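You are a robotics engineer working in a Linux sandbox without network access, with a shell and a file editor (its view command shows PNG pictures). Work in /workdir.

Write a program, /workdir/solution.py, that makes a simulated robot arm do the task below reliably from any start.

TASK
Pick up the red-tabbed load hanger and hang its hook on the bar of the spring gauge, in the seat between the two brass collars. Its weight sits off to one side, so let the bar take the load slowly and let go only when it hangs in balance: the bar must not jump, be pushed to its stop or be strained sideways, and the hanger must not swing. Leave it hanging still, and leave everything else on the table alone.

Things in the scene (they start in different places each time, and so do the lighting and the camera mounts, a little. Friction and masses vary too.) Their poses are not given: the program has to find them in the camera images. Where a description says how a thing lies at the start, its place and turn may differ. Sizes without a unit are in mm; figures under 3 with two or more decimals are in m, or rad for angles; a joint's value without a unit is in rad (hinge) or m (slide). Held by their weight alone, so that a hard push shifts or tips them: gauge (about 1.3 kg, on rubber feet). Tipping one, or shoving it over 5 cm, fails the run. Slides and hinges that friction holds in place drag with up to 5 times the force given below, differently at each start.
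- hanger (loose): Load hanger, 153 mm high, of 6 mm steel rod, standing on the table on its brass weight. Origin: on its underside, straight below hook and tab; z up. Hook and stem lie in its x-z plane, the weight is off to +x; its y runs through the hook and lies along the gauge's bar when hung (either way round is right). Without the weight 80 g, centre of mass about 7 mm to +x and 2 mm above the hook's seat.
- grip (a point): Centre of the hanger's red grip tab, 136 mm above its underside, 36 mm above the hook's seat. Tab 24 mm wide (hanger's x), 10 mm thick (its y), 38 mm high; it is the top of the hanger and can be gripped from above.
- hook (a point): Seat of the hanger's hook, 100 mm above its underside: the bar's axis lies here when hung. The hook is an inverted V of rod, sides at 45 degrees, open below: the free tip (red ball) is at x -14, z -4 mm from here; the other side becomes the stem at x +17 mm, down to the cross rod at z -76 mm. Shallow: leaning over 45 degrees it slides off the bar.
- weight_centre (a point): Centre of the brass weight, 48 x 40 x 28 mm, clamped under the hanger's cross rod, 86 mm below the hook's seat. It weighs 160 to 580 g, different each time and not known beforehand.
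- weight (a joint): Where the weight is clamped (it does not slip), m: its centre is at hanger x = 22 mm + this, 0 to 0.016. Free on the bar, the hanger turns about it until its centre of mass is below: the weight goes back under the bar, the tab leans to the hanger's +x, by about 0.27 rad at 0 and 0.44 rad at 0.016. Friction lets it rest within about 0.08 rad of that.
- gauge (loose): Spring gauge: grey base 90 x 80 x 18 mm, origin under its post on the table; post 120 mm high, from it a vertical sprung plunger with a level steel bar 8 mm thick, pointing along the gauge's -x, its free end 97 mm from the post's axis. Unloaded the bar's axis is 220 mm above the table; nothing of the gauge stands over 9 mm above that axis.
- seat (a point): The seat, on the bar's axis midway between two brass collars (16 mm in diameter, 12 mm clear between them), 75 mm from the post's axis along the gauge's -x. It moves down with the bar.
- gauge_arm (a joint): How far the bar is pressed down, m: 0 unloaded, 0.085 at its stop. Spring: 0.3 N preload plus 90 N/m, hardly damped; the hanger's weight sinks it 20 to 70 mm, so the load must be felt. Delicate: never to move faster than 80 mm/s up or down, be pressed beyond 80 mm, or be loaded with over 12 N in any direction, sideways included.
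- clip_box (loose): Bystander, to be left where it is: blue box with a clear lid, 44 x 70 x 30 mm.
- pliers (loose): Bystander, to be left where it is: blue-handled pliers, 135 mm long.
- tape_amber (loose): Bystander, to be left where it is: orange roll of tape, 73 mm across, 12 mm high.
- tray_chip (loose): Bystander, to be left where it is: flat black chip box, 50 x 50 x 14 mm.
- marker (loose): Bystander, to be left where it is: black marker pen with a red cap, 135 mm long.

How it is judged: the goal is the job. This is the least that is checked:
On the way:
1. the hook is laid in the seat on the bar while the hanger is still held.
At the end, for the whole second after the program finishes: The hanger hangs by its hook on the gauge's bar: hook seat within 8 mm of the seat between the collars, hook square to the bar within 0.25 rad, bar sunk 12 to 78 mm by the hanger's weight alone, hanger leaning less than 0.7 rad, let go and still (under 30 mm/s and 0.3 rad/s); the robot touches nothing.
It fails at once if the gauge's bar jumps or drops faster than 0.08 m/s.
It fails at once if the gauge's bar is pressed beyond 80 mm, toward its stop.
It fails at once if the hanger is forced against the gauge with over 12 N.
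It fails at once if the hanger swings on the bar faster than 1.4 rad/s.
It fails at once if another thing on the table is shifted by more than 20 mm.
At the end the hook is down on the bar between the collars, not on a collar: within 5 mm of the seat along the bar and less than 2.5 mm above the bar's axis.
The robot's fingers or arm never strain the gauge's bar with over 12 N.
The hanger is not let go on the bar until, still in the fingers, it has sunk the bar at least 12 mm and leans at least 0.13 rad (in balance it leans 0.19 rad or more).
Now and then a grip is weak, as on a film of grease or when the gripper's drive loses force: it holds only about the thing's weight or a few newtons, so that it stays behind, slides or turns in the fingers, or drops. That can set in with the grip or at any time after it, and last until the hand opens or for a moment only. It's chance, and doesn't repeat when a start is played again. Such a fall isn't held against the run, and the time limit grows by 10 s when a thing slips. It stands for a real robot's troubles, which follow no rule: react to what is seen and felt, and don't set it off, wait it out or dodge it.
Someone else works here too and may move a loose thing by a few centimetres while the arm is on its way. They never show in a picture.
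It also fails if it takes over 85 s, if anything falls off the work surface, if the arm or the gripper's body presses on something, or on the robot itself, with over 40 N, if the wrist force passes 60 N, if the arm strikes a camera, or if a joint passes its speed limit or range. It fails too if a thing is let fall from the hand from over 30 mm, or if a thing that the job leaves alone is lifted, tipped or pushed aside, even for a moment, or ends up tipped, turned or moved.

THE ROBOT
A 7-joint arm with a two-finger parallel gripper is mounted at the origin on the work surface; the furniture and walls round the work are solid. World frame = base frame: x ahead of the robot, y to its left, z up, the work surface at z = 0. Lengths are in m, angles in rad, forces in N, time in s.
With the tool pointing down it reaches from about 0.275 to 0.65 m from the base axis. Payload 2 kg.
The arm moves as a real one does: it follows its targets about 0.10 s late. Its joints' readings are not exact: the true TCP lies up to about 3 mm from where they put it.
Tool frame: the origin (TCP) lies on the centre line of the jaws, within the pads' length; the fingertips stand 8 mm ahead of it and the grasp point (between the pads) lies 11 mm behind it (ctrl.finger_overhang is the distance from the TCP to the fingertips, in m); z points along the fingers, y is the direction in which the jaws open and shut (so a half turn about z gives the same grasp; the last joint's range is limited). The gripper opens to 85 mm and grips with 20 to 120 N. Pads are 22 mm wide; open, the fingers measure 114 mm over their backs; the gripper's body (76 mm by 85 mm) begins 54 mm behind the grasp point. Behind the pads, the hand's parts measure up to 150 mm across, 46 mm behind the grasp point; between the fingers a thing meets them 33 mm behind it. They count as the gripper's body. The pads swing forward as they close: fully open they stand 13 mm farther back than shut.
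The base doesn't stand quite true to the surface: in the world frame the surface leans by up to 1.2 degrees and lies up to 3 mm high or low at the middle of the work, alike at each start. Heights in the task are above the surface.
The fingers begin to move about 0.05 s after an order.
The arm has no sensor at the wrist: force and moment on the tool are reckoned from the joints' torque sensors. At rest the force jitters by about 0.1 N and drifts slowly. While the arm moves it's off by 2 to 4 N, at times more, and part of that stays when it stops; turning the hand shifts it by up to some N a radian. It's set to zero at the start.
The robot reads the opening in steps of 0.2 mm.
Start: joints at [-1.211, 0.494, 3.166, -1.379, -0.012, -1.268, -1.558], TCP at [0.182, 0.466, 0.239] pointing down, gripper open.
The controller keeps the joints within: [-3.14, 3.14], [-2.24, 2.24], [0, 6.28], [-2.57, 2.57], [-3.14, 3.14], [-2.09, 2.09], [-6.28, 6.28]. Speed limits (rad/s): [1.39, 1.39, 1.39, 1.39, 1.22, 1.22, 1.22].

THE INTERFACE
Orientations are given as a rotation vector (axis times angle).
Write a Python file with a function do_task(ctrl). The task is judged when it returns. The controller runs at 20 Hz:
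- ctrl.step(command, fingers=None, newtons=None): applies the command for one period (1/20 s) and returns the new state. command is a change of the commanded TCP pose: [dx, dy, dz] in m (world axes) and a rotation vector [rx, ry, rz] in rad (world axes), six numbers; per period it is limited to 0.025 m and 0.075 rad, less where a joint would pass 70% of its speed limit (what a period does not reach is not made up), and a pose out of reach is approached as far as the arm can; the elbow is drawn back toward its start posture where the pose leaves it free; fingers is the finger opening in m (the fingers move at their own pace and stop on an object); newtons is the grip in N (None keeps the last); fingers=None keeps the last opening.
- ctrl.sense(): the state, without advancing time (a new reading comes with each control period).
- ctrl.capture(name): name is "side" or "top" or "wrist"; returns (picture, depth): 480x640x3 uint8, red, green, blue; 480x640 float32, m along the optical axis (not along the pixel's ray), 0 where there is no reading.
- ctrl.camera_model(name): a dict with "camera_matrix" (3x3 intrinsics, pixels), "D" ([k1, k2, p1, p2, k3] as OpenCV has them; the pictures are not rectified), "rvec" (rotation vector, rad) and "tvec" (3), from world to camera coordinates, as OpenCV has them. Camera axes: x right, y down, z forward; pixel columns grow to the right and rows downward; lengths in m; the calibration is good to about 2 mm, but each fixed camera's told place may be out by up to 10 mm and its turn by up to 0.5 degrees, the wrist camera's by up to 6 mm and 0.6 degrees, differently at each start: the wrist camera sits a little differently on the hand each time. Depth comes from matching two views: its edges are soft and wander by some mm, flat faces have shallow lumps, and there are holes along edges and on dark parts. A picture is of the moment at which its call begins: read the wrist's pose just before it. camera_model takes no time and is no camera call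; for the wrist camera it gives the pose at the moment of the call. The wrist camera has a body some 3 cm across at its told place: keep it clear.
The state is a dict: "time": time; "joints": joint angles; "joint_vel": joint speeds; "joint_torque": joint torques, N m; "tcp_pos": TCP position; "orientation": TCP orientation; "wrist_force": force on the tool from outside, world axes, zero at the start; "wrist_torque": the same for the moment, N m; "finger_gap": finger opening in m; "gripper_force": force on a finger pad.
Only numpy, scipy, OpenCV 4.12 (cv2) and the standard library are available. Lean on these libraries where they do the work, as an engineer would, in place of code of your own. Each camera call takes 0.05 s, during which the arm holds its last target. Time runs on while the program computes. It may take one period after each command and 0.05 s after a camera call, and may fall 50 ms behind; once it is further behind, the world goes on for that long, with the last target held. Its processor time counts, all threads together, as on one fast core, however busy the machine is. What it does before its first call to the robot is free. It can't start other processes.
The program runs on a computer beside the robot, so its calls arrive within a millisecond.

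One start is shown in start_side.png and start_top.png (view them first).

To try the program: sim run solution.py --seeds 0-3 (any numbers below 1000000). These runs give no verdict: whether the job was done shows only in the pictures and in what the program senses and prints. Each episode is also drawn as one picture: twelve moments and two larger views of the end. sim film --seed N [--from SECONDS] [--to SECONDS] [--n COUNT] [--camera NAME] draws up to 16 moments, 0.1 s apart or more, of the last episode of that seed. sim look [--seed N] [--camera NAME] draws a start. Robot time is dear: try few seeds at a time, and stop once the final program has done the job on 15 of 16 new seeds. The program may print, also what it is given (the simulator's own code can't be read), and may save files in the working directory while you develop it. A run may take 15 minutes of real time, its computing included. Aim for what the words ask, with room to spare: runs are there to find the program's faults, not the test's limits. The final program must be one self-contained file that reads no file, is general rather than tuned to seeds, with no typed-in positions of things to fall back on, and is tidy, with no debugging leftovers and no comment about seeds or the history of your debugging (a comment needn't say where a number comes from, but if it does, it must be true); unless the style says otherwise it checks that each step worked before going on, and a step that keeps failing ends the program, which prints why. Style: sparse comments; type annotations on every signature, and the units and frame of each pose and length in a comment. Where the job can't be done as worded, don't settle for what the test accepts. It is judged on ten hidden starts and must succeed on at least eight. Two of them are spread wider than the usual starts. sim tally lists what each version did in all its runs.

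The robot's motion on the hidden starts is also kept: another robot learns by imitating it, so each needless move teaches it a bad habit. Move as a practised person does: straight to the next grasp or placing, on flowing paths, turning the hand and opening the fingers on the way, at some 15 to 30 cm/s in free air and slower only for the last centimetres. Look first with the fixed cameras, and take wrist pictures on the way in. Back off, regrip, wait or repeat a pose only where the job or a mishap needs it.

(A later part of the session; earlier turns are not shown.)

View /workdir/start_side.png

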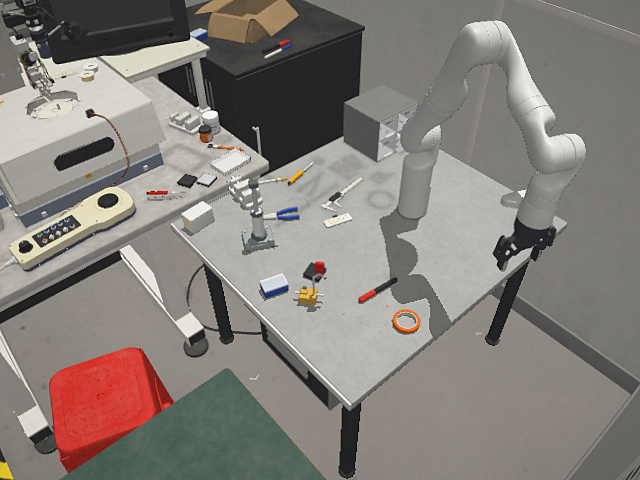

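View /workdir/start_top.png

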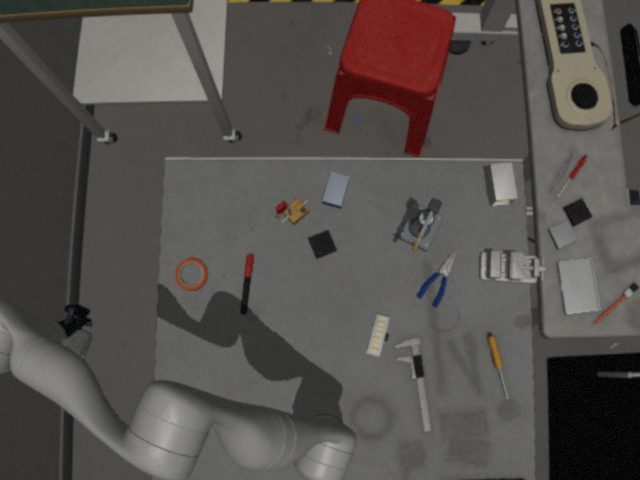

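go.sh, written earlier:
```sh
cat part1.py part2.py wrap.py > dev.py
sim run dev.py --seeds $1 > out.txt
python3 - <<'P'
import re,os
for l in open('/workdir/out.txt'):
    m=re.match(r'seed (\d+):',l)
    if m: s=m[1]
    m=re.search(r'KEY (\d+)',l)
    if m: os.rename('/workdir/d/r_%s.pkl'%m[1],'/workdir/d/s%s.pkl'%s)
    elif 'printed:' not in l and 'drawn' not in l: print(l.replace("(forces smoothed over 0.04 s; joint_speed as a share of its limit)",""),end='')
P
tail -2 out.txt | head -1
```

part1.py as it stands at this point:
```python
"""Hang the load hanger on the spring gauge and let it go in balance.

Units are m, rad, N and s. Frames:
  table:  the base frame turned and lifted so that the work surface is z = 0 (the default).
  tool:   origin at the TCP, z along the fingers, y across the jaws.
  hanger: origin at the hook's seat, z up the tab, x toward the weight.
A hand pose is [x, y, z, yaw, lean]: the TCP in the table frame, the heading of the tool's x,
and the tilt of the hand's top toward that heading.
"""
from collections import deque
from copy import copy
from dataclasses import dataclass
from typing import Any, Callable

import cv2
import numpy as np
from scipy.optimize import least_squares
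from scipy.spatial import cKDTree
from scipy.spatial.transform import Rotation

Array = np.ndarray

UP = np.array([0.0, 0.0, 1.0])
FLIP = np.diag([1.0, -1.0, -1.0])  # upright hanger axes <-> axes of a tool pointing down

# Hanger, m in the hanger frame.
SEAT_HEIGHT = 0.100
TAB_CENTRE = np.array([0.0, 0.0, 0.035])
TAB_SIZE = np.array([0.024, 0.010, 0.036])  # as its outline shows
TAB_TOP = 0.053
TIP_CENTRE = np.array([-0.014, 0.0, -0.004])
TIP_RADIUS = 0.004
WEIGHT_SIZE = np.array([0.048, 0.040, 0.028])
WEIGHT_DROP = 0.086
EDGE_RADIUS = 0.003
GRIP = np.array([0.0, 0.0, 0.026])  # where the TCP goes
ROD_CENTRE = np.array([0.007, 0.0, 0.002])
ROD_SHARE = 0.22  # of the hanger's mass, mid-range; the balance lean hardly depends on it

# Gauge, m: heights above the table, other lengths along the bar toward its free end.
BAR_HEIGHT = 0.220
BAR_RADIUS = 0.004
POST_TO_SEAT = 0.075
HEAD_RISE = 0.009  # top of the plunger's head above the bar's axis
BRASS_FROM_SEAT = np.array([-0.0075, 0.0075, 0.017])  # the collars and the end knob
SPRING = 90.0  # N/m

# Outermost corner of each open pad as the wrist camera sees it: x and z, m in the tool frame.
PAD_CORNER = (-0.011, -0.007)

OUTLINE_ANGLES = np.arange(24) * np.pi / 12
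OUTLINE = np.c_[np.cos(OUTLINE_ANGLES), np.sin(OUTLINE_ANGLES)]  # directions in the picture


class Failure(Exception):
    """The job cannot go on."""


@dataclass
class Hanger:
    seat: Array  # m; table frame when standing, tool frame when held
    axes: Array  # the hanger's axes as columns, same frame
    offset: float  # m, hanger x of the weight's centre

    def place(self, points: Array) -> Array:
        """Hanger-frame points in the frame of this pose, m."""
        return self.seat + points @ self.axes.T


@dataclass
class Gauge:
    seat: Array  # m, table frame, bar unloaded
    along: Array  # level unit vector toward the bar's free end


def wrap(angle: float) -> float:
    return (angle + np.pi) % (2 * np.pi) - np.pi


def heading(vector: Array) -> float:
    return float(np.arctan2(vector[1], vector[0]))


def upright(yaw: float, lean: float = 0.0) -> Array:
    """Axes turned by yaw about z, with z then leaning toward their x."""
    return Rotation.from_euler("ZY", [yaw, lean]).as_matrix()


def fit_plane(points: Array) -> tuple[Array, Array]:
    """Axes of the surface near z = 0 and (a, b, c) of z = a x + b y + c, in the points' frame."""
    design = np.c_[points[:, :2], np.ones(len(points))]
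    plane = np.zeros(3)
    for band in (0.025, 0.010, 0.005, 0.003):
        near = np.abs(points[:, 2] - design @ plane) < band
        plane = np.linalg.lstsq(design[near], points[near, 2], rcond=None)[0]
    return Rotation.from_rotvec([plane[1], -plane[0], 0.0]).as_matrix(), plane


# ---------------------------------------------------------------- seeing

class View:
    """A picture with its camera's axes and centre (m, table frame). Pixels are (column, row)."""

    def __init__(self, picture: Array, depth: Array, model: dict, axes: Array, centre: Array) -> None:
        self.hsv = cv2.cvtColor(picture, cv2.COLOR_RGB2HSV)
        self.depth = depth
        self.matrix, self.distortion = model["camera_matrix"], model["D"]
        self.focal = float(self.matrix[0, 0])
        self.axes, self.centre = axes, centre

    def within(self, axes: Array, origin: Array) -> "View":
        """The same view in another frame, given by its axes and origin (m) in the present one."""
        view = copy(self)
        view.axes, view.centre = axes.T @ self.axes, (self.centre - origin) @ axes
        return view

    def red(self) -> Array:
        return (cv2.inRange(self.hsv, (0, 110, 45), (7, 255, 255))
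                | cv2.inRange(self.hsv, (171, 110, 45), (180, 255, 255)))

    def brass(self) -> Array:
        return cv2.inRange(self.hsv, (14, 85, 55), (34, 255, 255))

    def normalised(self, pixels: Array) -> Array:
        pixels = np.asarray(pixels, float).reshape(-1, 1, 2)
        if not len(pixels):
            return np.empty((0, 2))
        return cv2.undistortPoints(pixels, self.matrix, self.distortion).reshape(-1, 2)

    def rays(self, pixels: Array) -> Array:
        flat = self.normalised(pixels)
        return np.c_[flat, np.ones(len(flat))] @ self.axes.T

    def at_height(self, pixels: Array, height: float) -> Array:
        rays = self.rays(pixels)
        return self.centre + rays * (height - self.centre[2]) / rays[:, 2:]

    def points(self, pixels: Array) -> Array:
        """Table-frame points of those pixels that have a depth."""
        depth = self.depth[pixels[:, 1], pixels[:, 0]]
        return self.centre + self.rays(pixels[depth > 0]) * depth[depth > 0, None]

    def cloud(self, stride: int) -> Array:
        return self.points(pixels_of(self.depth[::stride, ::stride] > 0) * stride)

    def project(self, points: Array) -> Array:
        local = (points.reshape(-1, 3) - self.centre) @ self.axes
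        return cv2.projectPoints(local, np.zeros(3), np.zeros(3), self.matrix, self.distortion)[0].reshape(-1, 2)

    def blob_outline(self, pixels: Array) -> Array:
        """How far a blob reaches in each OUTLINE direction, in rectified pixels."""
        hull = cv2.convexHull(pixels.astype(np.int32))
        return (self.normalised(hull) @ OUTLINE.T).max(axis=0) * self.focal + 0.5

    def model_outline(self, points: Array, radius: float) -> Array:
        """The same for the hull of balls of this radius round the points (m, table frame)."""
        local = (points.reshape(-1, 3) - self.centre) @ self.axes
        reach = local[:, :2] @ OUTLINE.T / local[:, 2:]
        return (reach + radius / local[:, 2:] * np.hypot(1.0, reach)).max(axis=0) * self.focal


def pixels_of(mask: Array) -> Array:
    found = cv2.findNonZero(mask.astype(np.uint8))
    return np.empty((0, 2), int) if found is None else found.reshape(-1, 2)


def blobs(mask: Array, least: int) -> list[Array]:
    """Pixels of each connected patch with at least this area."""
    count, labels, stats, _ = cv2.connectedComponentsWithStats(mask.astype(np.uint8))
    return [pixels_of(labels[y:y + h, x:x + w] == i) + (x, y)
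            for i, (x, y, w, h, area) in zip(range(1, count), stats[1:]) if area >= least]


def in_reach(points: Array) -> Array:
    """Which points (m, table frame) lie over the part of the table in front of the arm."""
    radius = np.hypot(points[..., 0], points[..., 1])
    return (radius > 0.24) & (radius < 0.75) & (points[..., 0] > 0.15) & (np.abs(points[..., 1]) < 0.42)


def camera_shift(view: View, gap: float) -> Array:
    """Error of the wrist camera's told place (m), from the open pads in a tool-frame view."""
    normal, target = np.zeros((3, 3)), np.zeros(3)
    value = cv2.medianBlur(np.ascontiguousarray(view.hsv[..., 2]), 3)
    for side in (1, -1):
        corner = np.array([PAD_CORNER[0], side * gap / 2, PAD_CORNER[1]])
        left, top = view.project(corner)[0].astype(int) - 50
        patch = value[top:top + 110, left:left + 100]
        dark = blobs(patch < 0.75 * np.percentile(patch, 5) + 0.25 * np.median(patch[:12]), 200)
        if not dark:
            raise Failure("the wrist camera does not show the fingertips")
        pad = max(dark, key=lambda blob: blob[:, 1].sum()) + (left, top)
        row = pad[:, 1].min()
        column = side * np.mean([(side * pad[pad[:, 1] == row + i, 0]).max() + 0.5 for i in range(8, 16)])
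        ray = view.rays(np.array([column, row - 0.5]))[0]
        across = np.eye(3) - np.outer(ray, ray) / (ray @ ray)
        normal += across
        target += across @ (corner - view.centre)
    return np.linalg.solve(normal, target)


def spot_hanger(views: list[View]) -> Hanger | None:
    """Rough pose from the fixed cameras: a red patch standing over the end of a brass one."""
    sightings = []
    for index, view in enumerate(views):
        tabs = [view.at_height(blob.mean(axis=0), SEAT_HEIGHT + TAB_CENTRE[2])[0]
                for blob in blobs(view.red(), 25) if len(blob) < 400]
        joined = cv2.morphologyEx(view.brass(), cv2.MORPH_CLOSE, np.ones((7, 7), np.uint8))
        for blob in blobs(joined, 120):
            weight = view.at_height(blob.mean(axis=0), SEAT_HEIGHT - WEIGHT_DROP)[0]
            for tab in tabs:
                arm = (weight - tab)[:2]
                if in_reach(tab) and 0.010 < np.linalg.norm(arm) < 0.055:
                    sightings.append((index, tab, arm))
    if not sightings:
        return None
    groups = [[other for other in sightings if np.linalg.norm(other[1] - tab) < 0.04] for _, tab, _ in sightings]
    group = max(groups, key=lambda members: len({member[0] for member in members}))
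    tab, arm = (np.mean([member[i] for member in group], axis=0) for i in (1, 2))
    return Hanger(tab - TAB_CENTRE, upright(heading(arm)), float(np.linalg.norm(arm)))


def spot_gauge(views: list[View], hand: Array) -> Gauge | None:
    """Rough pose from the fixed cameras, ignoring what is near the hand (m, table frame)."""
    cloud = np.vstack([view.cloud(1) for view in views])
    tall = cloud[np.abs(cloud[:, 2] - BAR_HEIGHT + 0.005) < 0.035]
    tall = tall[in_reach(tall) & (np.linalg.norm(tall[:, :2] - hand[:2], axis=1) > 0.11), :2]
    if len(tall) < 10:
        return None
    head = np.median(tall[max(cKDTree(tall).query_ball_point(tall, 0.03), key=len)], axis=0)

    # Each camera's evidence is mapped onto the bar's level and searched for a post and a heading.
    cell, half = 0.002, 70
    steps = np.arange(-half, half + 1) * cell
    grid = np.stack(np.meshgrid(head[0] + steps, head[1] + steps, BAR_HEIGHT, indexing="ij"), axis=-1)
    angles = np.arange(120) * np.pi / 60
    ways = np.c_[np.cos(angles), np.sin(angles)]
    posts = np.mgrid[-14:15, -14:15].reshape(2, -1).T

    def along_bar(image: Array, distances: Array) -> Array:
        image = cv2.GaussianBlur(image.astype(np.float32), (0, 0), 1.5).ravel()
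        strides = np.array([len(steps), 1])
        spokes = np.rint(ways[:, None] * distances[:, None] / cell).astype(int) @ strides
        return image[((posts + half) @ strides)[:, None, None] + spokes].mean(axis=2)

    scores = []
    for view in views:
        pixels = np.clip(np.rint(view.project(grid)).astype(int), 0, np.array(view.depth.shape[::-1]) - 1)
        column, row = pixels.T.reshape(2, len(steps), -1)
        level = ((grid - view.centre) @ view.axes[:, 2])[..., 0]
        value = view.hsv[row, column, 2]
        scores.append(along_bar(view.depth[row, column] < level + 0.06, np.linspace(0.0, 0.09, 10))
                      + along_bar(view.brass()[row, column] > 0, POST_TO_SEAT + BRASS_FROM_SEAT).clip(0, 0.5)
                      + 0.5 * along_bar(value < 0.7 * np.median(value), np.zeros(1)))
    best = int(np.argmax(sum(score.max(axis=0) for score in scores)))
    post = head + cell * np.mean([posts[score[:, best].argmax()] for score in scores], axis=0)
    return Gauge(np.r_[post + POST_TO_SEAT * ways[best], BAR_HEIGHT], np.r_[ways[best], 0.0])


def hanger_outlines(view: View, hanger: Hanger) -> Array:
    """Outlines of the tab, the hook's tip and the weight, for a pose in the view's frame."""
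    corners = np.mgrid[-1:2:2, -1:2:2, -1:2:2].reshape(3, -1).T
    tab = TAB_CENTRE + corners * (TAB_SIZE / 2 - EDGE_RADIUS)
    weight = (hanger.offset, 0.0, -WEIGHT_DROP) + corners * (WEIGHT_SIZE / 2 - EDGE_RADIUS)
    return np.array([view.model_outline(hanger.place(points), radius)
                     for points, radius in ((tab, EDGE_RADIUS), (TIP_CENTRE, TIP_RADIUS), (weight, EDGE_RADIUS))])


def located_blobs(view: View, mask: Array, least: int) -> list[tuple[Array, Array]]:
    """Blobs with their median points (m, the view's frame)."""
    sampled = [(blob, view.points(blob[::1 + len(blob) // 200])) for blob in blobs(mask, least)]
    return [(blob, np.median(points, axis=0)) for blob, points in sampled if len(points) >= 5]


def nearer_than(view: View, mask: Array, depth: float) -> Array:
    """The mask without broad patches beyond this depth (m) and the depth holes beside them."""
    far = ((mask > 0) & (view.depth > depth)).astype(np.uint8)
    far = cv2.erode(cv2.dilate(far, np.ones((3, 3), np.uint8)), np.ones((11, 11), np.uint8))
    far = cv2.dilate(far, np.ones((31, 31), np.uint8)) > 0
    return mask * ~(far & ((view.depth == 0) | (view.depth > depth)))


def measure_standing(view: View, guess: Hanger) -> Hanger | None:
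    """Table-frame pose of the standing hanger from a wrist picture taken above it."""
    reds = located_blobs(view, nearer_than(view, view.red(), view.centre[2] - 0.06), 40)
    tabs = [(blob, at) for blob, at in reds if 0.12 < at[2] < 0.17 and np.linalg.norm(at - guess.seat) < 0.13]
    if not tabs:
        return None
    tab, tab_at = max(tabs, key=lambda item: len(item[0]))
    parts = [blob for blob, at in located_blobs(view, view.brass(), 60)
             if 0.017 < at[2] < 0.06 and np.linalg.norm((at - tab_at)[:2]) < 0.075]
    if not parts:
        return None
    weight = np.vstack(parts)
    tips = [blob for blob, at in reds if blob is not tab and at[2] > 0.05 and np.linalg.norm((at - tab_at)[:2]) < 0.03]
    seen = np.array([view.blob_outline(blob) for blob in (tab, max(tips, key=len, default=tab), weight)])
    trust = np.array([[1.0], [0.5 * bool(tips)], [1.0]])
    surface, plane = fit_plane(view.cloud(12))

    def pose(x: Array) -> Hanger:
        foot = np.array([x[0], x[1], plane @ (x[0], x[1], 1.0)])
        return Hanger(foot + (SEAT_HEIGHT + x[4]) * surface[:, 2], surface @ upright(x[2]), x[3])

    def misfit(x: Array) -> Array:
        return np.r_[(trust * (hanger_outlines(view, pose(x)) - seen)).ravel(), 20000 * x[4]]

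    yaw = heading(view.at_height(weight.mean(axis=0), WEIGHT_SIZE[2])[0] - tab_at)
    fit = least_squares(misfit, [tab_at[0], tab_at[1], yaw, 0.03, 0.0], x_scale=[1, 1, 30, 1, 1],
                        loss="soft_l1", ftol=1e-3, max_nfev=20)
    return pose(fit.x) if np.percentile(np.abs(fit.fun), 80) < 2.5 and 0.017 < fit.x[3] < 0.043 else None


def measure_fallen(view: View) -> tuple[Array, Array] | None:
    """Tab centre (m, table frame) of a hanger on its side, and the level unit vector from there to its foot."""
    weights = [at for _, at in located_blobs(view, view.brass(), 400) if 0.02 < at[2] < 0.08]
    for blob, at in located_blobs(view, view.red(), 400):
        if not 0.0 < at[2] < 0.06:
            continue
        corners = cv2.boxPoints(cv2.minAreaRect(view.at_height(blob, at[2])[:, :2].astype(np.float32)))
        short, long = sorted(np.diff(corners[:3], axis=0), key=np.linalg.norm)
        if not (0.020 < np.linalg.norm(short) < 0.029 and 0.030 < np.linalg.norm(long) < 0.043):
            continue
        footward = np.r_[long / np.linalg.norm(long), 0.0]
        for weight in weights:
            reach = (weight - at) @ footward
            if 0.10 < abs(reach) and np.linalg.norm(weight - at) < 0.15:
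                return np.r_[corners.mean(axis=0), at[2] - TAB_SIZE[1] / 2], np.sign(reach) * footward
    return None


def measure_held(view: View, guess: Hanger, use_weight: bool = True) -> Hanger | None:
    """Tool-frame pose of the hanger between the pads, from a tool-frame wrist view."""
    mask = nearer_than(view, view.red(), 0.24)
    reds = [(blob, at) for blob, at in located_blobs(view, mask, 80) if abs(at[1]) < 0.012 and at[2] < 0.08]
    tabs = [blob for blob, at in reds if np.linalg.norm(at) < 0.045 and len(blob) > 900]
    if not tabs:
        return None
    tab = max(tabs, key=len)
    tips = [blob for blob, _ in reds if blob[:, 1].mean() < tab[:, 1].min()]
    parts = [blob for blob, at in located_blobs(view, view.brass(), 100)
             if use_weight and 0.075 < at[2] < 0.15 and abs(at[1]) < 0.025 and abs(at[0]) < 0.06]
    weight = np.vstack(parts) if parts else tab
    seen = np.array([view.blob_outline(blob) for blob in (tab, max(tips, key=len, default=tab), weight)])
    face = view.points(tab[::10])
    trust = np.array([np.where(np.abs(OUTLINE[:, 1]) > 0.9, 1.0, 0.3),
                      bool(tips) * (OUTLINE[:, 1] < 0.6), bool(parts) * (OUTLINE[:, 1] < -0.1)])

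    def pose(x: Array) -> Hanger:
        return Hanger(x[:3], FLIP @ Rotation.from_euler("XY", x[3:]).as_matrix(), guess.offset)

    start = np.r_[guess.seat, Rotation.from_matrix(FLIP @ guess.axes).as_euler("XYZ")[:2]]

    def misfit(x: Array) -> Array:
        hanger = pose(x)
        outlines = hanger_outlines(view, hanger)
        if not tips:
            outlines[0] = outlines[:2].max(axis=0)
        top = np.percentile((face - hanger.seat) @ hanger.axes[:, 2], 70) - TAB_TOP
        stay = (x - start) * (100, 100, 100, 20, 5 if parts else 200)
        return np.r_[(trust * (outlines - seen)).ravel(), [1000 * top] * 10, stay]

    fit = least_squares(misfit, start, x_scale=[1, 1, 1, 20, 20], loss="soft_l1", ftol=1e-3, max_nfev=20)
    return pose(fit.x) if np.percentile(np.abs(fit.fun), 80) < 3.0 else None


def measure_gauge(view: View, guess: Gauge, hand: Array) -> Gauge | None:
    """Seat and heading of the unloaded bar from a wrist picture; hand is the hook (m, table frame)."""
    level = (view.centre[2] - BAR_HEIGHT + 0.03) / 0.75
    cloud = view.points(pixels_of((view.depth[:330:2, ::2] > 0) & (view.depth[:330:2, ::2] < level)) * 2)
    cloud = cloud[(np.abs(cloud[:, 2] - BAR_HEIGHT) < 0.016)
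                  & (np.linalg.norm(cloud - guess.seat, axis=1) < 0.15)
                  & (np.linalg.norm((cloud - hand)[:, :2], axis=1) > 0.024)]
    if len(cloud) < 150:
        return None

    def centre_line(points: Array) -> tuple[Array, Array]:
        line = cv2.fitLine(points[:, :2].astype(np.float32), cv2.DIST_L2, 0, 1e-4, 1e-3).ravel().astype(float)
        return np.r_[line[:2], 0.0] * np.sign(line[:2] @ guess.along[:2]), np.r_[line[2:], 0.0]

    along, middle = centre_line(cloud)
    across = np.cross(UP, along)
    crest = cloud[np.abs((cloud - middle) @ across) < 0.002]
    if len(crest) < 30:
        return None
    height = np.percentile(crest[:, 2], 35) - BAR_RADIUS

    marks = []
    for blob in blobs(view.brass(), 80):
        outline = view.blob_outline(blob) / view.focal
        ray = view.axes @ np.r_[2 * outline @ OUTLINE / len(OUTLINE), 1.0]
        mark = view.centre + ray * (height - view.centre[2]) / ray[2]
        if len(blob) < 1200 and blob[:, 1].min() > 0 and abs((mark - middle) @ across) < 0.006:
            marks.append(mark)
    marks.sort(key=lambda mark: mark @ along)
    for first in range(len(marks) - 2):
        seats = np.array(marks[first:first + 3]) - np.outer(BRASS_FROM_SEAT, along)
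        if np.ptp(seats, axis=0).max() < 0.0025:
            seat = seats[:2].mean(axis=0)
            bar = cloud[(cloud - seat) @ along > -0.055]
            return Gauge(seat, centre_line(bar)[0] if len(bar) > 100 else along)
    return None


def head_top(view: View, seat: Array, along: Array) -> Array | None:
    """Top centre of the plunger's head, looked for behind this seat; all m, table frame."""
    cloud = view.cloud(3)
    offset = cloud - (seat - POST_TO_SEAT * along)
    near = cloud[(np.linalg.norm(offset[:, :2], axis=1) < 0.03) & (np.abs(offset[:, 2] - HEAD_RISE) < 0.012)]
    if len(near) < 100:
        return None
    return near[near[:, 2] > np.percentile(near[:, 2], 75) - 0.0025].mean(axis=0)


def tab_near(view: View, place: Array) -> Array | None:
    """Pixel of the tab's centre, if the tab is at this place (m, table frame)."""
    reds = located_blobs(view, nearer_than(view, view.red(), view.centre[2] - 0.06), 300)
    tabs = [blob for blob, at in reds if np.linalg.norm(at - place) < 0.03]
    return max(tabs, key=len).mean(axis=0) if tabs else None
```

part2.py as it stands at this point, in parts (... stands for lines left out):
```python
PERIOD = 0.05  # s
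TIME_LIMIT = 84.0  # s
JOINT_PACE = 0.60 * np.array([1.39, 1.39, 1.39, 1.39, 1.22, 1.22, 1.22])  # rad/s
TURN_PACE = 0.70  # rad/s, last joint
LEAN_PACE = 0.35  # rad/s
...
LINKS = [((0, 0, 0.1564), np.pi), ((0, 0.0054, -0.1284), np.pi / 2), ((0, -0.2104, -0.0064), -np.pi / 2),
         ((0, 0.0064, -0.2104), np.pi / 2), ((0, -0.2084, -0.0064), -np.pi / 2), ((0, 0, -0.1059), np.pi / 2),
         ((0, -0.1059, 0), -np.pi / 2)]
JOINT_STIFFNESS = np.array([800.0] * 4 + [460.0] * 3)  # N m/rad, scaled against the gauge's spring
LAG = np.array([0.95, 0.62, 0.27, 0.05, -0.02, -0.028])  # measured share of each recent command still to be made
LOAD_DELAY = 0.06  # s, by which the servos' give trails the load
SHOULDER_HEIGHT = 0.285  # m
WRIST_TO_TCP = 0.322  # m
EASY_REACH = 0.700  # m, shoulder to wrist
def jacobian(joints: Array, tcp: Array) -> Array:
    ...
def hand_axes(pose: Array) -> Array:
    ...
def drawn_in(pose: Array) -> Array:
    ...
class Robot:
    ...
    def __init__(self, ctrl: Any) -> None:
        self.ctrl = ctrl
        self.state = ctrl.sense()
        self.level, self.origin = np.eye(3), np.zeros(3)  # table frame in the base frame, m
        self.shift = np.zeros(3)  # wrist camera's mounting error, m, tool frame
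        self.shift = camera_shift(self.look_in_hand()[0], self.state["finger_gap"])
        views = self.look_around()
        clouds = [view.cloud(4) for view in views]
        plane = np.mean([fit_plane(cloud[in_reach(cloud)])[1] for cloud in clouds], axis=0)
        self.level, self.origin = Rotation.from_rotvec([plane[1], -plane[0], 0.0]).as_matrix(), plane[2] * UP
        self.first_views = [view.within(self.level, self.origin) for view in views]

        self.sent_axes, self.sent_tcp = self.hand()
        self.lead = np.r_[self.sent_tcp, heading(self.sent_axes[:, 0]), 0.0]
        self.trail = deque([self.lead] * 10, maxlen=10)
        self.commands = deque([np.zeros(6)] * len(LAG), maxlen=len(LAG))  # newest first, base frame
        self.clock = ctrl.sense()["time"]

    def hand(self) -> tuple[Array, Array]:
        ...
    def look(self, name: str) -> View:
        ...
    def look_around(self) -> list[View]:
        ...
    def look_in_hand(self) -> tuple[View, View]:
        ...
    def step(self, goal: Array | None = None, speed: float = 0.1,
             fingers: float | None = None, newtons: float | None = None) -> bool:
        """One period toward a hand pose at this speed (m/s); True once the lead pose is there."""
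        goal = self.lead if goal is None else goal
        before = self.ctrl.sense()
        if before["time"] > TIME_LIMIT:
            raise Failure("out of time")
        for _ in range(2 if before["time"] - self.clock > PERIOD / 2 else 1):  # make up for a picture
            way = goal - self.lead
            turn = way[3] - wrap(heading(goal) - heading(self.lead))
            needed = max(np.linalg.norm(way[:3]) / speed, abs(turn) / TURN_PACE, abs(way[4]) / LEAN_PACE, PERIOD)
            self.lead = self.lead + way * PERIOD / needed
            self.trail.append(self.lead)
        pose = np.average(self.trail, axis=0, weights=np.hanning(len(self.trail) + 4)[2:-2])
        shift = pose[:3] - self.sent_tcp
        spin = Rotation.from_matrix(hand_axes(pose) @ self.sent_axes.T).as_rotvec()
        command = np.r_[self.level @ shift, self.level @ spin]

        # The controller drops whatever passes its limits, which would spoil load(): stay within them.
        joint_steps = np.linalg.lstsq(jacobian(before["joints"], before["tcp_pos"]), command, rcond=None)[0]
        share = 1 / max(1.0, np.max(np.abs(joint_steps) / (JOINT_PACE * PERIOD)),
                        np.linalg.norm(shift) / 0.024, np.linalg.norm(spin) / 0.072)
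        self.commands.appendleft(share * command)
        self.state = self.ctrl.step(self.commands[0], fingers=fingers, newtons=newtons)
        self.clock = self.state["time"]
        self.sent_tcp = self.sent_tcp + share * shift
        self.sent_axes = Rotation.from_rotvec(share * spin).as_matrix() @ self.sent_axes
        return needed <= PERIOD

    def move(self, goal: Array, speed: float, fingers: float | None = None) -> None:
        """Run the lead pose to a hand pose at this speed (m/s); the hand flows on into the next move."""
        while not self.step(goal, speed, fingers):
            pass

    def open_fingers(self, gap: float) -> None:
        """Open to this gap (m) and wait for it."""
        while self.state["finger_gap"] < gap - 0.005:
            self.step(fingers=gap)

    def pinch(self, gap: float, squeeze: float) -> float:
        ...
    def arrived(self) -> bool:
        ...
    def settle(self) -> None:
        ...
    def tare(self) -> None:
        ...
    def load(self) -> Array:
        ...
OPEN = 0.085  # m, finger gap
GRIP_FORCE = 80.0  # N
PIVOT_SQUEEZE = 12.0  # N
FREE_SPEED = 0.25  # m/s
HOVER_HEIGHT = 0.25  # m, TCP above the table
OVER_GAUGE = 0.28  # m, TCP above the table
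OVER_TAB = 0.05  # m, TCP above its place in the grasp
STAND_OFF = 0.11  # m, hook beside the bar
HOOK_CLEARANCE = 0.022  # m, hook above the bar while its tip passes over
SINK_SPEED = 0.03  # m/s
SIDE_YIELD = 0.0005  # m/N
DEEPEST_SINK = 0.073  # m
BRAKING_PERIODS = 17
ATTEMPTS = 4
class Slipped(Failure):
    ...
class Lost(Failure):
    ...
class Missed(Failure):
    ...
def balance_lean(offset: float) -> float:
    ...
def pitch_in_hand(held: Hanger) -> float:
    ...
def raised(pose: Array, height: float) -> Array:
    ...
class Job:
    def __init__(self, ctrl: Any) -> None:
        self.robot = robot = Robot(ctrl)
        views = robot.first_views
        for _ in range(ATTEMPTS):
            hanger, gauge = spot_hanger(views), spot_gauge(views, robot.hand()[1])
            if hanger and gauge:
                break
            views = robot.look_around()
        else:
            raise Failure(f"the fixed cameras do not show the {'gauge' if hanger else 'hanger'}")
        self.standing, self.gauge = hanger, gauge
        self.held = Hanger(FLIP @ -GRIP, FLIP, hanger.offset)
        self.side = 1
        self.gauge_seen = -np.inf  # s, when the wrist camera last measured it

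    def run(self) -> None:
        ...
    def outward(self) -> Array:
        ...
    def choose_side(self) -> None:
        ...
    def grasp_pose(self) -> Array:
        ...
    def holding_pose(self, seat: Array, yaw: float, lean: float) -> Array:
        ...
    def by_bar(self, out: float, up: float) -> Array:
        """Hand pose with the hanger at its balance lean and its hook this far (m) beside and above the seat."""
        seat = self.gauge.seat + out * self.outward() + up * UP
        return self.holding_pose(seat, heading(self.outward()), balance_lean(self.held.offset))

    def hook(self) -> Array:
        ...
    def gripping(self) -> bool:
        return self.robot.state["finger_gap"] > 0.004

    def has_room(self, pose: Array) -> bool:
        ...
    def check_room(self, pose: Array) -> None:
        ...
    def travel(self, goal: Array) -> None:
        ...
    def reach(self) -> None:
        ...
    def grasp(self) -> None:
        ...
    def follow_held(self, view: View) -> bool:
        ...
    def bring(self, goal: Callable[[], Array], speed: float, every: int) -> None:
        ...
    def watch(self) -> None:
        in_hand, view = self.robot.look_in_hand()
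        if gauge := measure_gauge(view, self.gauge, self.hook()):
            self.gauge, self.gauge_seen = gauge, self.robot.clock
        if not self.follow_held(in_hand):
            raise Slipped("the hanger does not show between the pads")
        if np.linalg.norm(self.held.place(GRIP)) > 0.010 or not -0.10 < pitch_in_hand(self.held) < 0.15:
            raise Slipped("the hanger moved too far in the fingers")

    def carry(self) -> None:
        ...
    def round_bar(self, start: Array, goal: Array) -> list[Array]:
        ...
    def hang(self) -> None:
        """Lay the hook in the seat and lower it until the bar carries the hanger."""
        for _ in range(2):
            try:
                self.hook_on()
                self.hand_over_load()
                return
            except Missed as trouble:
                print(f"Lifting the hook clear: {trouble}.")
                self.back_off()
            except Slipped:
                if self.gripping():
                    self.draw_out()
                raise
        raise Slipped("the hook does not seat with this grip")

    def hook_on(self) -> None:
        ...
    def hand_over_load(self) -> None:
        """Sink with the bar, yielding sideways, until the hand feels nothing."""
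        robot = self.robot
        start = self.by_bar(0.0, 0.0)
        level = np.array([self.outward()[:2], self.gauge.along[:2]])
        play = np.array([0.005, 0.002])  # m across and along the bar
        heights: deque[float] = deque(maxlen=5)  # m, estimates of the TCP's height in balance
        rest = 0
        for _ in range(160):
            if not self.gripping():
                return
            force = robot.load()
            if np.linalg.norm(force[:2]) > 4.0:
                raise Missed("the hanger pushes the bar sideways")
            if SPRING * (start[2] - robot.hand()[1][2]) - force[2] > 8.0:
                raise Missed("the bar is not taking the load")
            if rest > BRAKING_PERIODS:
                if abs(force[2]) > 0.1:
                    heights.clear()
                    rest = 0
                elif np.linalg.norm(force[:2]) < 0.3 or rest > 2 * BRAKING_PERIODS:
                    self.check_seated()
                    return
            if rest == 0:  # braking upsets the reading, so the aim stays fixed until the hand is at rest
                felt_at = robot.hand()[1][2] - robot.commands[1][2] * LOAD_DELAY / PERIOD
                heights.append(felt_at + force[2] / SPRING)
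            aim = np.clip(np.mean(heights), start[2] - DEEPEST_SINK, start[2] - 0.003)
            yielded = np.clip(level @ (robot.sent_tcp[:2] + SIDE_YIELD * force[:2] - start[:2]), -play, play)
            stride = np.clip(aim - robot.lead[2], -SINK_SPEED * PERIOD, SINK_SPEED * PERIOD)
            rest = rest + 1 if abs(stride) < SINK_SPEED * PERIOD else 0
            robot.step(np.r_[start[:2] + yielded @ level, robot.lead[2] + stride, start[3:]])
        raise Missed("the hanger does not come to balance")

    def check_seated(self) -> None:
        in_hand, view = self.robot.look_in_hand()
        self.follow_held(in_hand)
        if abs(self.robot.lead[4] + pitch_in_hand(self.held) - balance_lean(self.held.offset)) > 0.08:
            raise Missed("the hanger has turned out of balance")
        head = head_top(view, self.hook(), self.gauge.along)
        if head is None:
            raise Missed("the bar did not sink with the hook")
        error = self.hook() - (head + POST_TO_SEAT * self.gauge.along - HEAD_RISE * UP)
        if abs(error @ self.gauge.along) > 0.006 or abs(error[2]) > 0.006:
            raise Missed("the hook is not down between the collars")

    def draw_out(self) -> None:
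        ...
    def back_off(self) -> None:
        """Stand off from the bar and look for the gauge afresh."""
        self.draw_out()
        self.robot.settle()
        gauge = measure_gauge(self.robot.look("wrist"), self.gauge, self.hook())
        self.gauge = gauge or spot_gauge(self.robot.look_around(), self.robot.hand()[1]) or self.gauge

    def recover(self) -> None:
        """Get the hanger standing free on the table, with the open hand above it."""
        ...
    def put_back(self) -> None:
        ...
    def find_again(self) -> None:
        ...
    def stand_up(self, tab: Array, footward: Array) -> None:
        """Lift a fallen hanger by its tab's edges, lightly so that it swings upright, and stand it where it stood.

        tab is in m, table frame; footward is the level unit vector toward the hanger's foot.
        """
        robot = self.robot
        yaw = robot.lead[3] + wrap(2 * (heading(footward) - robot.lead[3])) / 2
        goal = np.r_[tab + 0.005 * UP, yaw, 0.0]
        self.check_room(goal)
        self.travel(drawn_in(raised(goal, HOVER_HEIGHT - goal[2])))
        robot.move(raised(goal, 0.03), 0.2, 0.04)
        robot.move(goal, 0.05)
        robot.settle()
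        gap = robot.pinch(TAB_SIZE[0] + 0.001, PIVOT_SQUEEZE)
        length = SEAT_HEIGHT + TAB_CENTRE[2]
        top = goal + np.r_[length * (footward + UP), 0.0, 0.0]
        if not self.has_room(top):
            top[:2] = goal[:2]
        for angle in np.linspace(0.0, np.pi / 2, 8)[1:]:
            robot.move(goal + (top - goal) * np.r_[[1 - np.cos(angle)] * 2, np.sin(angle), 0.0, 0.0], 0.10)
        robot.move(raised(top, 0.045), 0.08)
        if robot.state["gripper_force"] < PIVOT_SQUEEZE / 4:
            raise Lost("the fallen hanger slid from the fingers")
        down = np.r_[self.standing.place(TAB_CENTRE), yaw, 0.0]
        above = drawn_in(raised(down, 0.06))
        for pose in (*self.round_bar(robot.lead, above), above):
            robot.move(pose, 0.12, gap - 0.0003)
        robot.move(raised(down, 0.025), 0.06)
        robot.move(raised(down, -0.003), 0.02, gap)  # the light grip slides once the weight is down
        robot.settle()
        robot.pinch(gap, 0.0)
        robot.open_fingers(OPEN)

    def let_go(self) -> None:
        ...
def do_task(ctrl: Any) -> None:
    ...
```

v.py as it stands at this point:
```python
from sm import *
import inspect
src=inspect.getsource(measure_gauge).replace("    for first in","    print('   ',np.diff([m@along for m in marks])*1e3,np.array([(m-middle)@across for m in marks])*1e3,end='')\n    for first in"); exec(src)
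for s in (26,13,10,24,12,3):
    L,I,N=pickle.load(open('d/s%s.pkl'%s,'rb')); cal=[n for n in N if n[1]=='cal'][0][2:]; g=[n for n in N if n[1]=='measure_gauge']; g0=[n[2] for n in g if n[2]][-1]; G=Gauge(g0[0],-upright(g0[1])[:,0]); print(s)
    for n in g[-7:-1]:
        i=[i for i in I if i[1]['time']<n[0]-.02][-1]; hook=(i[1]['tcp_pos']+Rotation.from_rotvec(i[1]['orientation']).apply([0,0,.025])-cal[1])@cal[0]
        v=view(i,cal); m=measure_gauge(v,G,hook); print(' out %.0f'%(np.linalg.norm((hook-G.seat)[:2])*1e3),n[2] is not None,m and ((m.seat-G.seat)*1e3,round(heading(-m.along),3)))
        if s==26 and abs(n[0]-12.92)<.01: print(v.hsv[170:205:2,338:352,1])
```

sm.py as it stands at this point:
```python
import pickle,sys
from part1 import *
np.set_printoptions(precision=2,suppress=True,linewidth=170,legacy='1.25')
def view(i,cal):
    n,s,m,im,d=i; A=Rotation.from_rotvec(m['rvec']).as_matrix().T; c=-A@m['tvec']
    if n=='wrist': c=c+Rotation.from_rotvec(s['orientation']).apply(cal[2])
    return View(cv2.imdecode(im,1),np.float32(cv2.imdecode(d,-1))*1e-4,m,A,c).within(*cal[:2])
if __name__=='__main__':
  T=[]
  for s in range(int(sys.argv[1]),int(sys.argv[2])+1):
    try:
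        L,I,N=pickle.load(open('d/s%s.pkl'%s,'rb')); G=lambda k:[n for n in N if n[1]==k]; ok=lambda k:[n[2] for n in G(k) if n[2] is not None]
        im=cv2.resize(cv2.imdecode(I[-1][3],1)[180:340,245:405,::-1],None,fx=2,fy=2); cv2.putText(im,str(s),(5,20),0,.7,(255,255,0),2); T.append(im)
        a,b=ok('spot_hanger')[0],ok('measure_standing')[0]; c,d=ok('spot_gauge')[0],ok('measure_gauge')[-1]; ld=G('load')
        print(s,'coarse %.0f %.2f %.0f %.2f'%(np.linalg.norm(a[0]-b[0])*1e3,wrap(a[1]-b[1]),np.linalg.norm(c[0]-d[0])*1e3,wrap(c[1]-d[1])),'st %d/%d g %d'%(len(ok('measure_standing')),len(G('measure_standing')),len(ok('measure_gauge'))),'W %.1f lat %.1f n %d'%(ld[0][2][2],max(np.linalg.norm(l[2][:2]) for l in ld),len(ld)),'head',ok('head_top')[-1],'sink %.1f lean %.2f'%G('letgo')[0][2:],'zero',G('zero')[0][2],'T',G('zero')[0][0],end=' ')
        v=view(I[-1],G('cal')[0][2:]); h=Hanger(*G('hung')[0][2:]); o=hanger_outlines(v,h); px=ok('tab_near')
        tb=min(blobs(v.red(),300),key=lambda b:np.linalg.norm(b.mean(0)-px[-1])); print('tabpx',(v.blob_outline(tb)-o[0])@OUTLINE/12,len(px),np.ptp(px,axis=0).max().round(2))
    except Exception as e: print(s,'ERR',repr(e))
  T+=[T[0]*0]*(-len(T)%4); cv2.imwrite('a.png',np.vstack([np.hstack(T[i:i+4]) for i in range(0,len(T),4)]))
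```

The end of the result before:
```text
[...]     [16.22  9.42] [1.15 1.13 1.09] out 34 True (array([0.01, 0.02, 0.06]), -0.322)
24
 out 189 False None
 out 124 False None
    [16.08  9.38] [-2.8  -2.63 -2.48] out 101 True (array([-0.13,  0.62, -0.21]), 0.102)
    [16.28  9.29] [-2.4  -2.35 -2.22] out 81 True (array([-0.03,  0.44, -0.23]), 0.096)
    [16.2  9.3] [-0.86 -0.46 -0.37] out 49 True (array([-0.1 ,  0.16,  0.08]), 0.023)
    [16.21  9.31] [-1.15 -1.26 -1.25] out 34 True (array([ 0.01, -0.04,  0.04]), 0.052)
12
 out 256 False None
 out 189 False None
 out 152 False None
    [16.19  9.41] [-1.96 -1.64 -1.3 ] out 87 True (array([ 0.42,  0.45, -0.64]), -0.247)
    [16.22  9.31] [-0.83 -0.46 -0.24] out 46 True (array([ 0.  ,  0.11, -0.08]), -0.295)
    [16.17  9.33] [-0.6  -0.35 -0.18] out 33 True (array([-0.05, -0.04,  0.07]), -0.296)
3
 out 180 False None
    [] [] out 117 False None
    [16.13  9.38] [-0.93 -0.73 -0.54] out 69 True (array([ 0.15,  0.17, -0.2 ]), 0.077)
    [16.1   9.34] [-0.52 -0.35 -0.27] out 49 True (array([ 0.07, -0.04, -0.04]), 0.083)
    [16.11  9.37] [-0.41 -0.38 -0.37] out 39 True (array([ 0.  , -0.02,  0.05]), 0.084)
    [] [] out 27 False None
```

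```bash
cd /workdir; python3 - <<'E'
def rep(a,b):
    global s
    assert a in s,a
    s=s.replace(a,b)
def cut(a,b,n):
    global s
    i=s.index(a); s=s[:i]+n+s[s.index(b,i):]
s=open('part1.py').read()
rep("[-0.0075, 0.0075, 0.017]","[-0.008, 0.008, 0.0173]")
cut("def measure_gauge","def head_top",'''def measure_gauge(view: View, guess: Gauge) -> Gauge | None:
    """Seat and heading of the unloaded bar from a wrist picture of its collars and end knob."""
    parts = [(blob, at) for blob, at in located_blobs(view, view.brass(), 120)
             if len(blob) < 1200 and blob[:, 1].min() > 0
             and abs(at[2] - BAR_HEIGHT) < 0.035 and np.linalg.norm(at - guess.seat) < 0.1]
    if len(parts) != 3:
        return None
    parts.sort(key=lambda part: part[1] @ guess.along)
    centres = [2 * view.blob_outline(blob) @ OUTLINE / len(OUTLINE) / view.focal for blob, _ in parts]
    rays = np.c_[centres, np.ones(3)] @ view.axes.T
    cloud = view.points(pixels_of((view.depth[::2, ::2] > 0.14) & (view.depth[::2, ::2] < 0.3)) * 2)

    height, along = parts[2][1][2] - BAR_RADIUS, None
    for _ in range(3):
        marks = view.centre + rays * (height - view.centre[2]) / rays[:, 2:]
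        seat = marks[:2].mean(axis=0)
        if along is None:
            along = upright(heading(marks[2] - marks[0]))[:, 0]
        ahead, beside, above = ((cloud - seat) @ upright(heading(along))).T
        bar = cloud[(-0.055 < ahead) & (ahead < -0.014) & (np.abs(beside) < 0.007) & (np.abs(above) < 0.015)]
        if len(bar) < 60:
            return None
        crest = bar[bar[:, 2] >= np.median(bar[:, 2])]
        height = np.median(crest[:, 2]) - BAR_RADIUS
        along = upright(heading(marks.mean(axis=0) - crest.mean(axis=0)))[:, 0]
    spread = np.ptp(marks - np.outer(BRASS_FROM_SEAT, along), axis=0).max()
    return Gauge(seat, along) if spread < 0.0025 else None


''')
rep('''    reds = located_blobs(view, nearer_than(view, view.red(), view.centre[2] - 0.06), 40)
    tabs = [(blob, at) for blob, at in reds if 0.12 < at[2] < 0.17 and''','''    surface, plane = fit_plane(view.cloud(12))
    floor = plane @ (*guess.seat[:2], 1.0)
    reds = located_blobs(view, nearer_than(view, view.red(), view.centre[2] - 0.06), 40)
    tabs = [(blob, at) for blob, at in reds if 0.12 < at[2] - floor < 0.17 and''')
rep("0.017 < at[2] < 0.06","0.017 < at[2] - floor < 0.06")
rep("[1.0]])\n    surface, plane = fit_plane(view.cloud(12))\n","[1.0]])\n")
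rep("if not 0.0 < at[2] < 0.06","if not -0.01 < at[2] < 0.06")
open('part1.py','w').write(s)

s=open('part2.py').read()
s=s.replace("self.gauge, self.hook())","self.gauge)")
rep('''        return self.robot.state["finger_gap"] > 0.004''','''        return self.robot.state["finger_gap"] > 0.004 and self.robot.squeezed()''')
rep('''    def open_fingers''','''    def squeezed(self) -> bool:
        """Whether the pads have pressed on anything in the last few periods."""
        return max(self.squeezes) > 0.5

    def open_fingers''')
rep('''        self.clock = ctrl.sense()["time"]
''','''        self.squeezes = deque([0.0], maxlen=3)  # N
        self.clock = ctrl.sense()["time"]
''')
rep('''        self.clock = self.state["time"]
''','''        self.clock = self.state["time"]
        self.squeezes.append(self.state["gripper_force"])
''')
rep('''        return self.holding_pose(seat, heading(self.outward()), balance_lean(self.held.offset))''','''        sagged = min(0.0, pitch_in_hand(self.held) + 0.04)  # leaning after a loose hanger would never end
        return self.holding_pose(seat, heading(self.outward()), balance_lean(self.held.offset) + sagged)''')
rep('''            self.gauge, self.gauge_seen = gauge, self.robot.clock
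''','''            self.gauge = gauge
            if np.linalg.norm(self.hook() - gauge.seat) < 0.10:
                self.gauge_seen = self.robot.clock
''')
rep("last measured it","last measured it from close by")
rep('''        if np.linalg.norm(self.held.place(GRIP)) > 0.010 or not -0.10 < pitch_in_hand(self.held) < 0.15:
''','''        leeway = 2 if np.linalg.norm(self.hook() - self.gauge.seat) < 0.15 else 1  # the bar is then the nearer refuge
        if np.linalg.norm(self.held.place(GRIP)) > 0.009 * leeway or abs(pitch_in_hand(self.held)) > 0.15 * leeway:
''')
rep('''                self.hand_over_load()
                return''','''                self.balance()
                return''')
rep("                    self.check_seated()\n","")
rep('''        start = self.by_bar(0.0, 0.0)
        level''','''        start = raised(robot.lead, self.gauge.seat[2] - robot.lead[2] - hand_axes(robot.lead)[2] @ self.held.seat)
        level''')
cut("    def check_seated","        head = head_top",'''    def balance(self) -> None:
        """Hand the load over to the bar, and put the lean right if the hanger has turned in the fingers."""
        robot, lean = self.robot, balance_lean(self.held.offset)
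        for _ in range(ATTEMPTS):
            self.hand_over_load()
            if not self.gripping():
                return
            in_hand, view = robot.look_in_hand()
            self.follow_held(in_hand)
            self.check_seated(view)
            if abs(robot.lead[4] + pitch_in_hand(self.held) - lean) < 0.05:
                return
            robot.move(self.holding_pose(self.hook(), robot.lead[3], lean), 0.005)
            robot.settle()
        raise Missed("the hanger does not keep its lean")

    def check_seated(self, view: View) -> None:
''')
cut("        robot.move(raised(down, 0.025), 0.06)","        robot.pinch(gap, 0.0)",'''        robot.move(raised(down, 0.03), 0.06)
        robot.settle()
        loads: list[float] = []
        while not robot.step(raised(down, -0.005), 0.012, gap):
            loads.append(robot.load()[2])
            if len(loads) > 8 and loads[-1] > np.median(loads) + 1.5:
                break
''')
open('part2.py','w').write(s)
E
cat > v.py <<'E'
from sm import *
import time
np.set_printoptions(precision=1)
for s in [*range(6,17),20,21,22,24,25,26]:
    L,I,N=pickle.load(open('d/s%s.pkl'%s,'rb')); cal=[n for n in N if n[1]=='cal'][0][2:]; g=[n for n in N if n[1]=='measure_gauge']; g0=[n[2] for n in g if n[2]][-1]; G=Gauge(g0[0],-upright(g0[1])[:,0]); o=[]
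    hd=[n[2] for n in N if n[1]=='head_top'][-1]; f=lambda n:view([i for i in I if i[1]['time']<n[0]-.02][-1],cal)
    for n in g[-7:]:
        m=measure_gauge(f(n),G); o.append('%s%.2f'%((m.seat-G.seat)*1e3,heading(-m.along)-g0[1]-hd[1]/75) if m else 'LOST' if n[2] else '-')
    print(s,*o,[measure_standing(f(n),Hanger(n[2][0],None,0)) is not None for n in N if n[1]=='measure_standing' and n[2]].count(False))
E
python3 v.py;  bash go.sh 27-27 "(3.3,99,.00993)"; bash go.sh 25-25 "(1.3,.3,.011)"; python3 sm.py 25 27
```

```text
6 - [ 0.2 -0.1 -0.3]0.04 [ 0.3 -0.   0. ]0.02 [ 0.1 -0.1  0. ]0.02 [-0.   0.1  0.2]0.01 [0.1 0.1 0.5]0.00 - 0
7 - - [-0.5  0.4 -0.7]-0.05 [-0.3  0.5 -0.5]-0.04 [-0.1 -0.2  0.3]-0.01 [-0.1 -0.1  0.5]-0.01 - 0
8 - [-0.5 -0.1 -0.1]0.04 [-0.2 -0.2  0.1]0.05 [-0.1 -0.2  0.1]0.04 [-0.1  0.1  0.2]0.03 [0.  0.1 0.5]0.01 - 0
9 - - [0.2 0.6 0.9]-0.05 [0.1 0.5 0.8]-0.04 [-0.1  0.1  0.7]-0.02 [ 0.1 -0.1  0.8]-0.01 - 0
10 - [ 0.3 -0.1  0.7]0.03 [0.3 0.1 0.8]0.02 [0.2 0.2 1. ]0.02 [0.1 0.2 1.2]0.01 [0.1 0.2 1. ]0.02 - 0
11 - - [-0.9 -0.6  0.1]0.07 [-0.5 -0.3  0.2]0.05 [-0.1  0.2  0.4]0.02 [0.  0.  0.4]0.02 - 0
12 - - - [ 0.3  0.1 -0. ]-0.03 [-0.  -0.   0.3]-0.02 [-0.1 -0.1  0.5]-0.02 - 0
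13 - [ 0.7  0.2 -0.1]-0.05 [ 0.6 -0.   0.3]-0.04 [ 0.4 -0.1  0.4]-0.03 [ 0.1 -0.   0.4]-0.01 [-0.  -0.1  0.4]-0.00 - 0
14 - [-0.   0.3  0.1]-0.05 [0.  0.1 0.3]-0.03 [-0.1  0.2  0.3]-0.03 [-0.  -0.1  0.3]-0.01 [ 0.  -0.1  0.4]-0.01 - 0
15 [ 0.4 -0.7 -0.5]0.06 [-0.2 -0.6 -0.3]0.06 [-0.3 -0.7 -0.2]0.07 [-0.3 -0.6  0.1]0.06 [-0.   0.   0.4]0.03 [0.1 0.2 0.6]0.02 - 0
16 - - [ 0.3  0.4 -0.2]-0.04 [0.3 0.2 0.2]-0.02 [ 0.1 -0.   0.4]-0.00 [ 0.  -0.1  0.5]0.00 - 0
20 - [-0.1  0.3 -0.5]-0.05 [-0.1  0.1 -0.3]-0.03 [-0.2  0.1  0.1]-0.03 [-0.  -0.1  0.2]-0.01 [-0.  -0.2  0.3]-0.01 - 0
21 - - [-0.4 -0.6  0. ]0.04 [-0.3 -0.6 -0. ]0.04 [-0.1 -0.1  0.3]0.02 [0.  0.1 0.3]0.01 - 0
22 - [0.1 0.1 0.5]-0.04 [0.1 0.1 0.5]-0.02 [0.  0.1 0.5]-0.02 [-0.  -0.2  0.6]-0.01 [ 0.  -0.1  0.7]-0.01 - 0
24 - - [-0.1  0.3  0.4]-0.04 [-0.   0.1  0.5]-0.03 [-0.1 -0.   0.6]-0.01 [ 0.  -0.2  0.6]-0.01 - 0
25 - [0.1 0.1 0.4]0.03 [0.1 0.1 0.5]0.02 [0.  0.1 0.3]0.01 [-0.   0.   0.4]0.01 - - 0
26 - [-0.3 -2.8  6.1]-0.04 - [-2.5 -2.4  6.8]-0.03 [-2.7 -2.7  7. ]-0.02 - - 0
seed 27: ran (24.31 s, 0.36 s of it while the program computed)
  peaks : {'wrist_N': 5.54, 'joint_speed': 0.65}; upsets: ['hanger was moved 32 mm at 3.5 s']
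    The hanger hangs still on the bar.
1 run
seed 27 drawn, picture: /workdir/pics/film_46_27.png
seed 25: ran (48.61 s, 0.46 s of it while the program computed)
  peaks : {'wrist_N': 6.78, 'joint_speed': 0.63}
    Trying again: the hanger left the fingers.
    The hanger hangs still on the bar.
1 run
seed 25 drawn, picture: /workdir/pics/film_47_25.png
25 coarse 12 0.02 12 -0.05 st 13/15 g 4 W -5.4 lat 1.6 n 99 head [-1.61 -0.56 -1.46] sink 60.4 lean 0.27 zero [-0.01  0.   -0.02] T 46.96 tabpx [-1.26 -1.03] 5 1.32
26 coarse 15 -0.02 10 0.01 st 6/6 g 1 W -3.5 lat 2.1 n 48 head [-4.47 -0.83  0.1 ] sink 39.3 lean 0.30 zero [-0.   -0.01  0.  ] T 19.77 tabpx [-2.95 -0.08] 4 0.97
27 coarse 32 -0.01 16 -0.09 st 6/6 g 5 W -4.0 lat 1.4 n 95 head [-1.76 -1.37 -1.1 ] sink 42.2 lean 0.43 zero [-0.01 -0.02 -0.01] T 22.77 tabpx [0.88 0.13] 5 1.4
```

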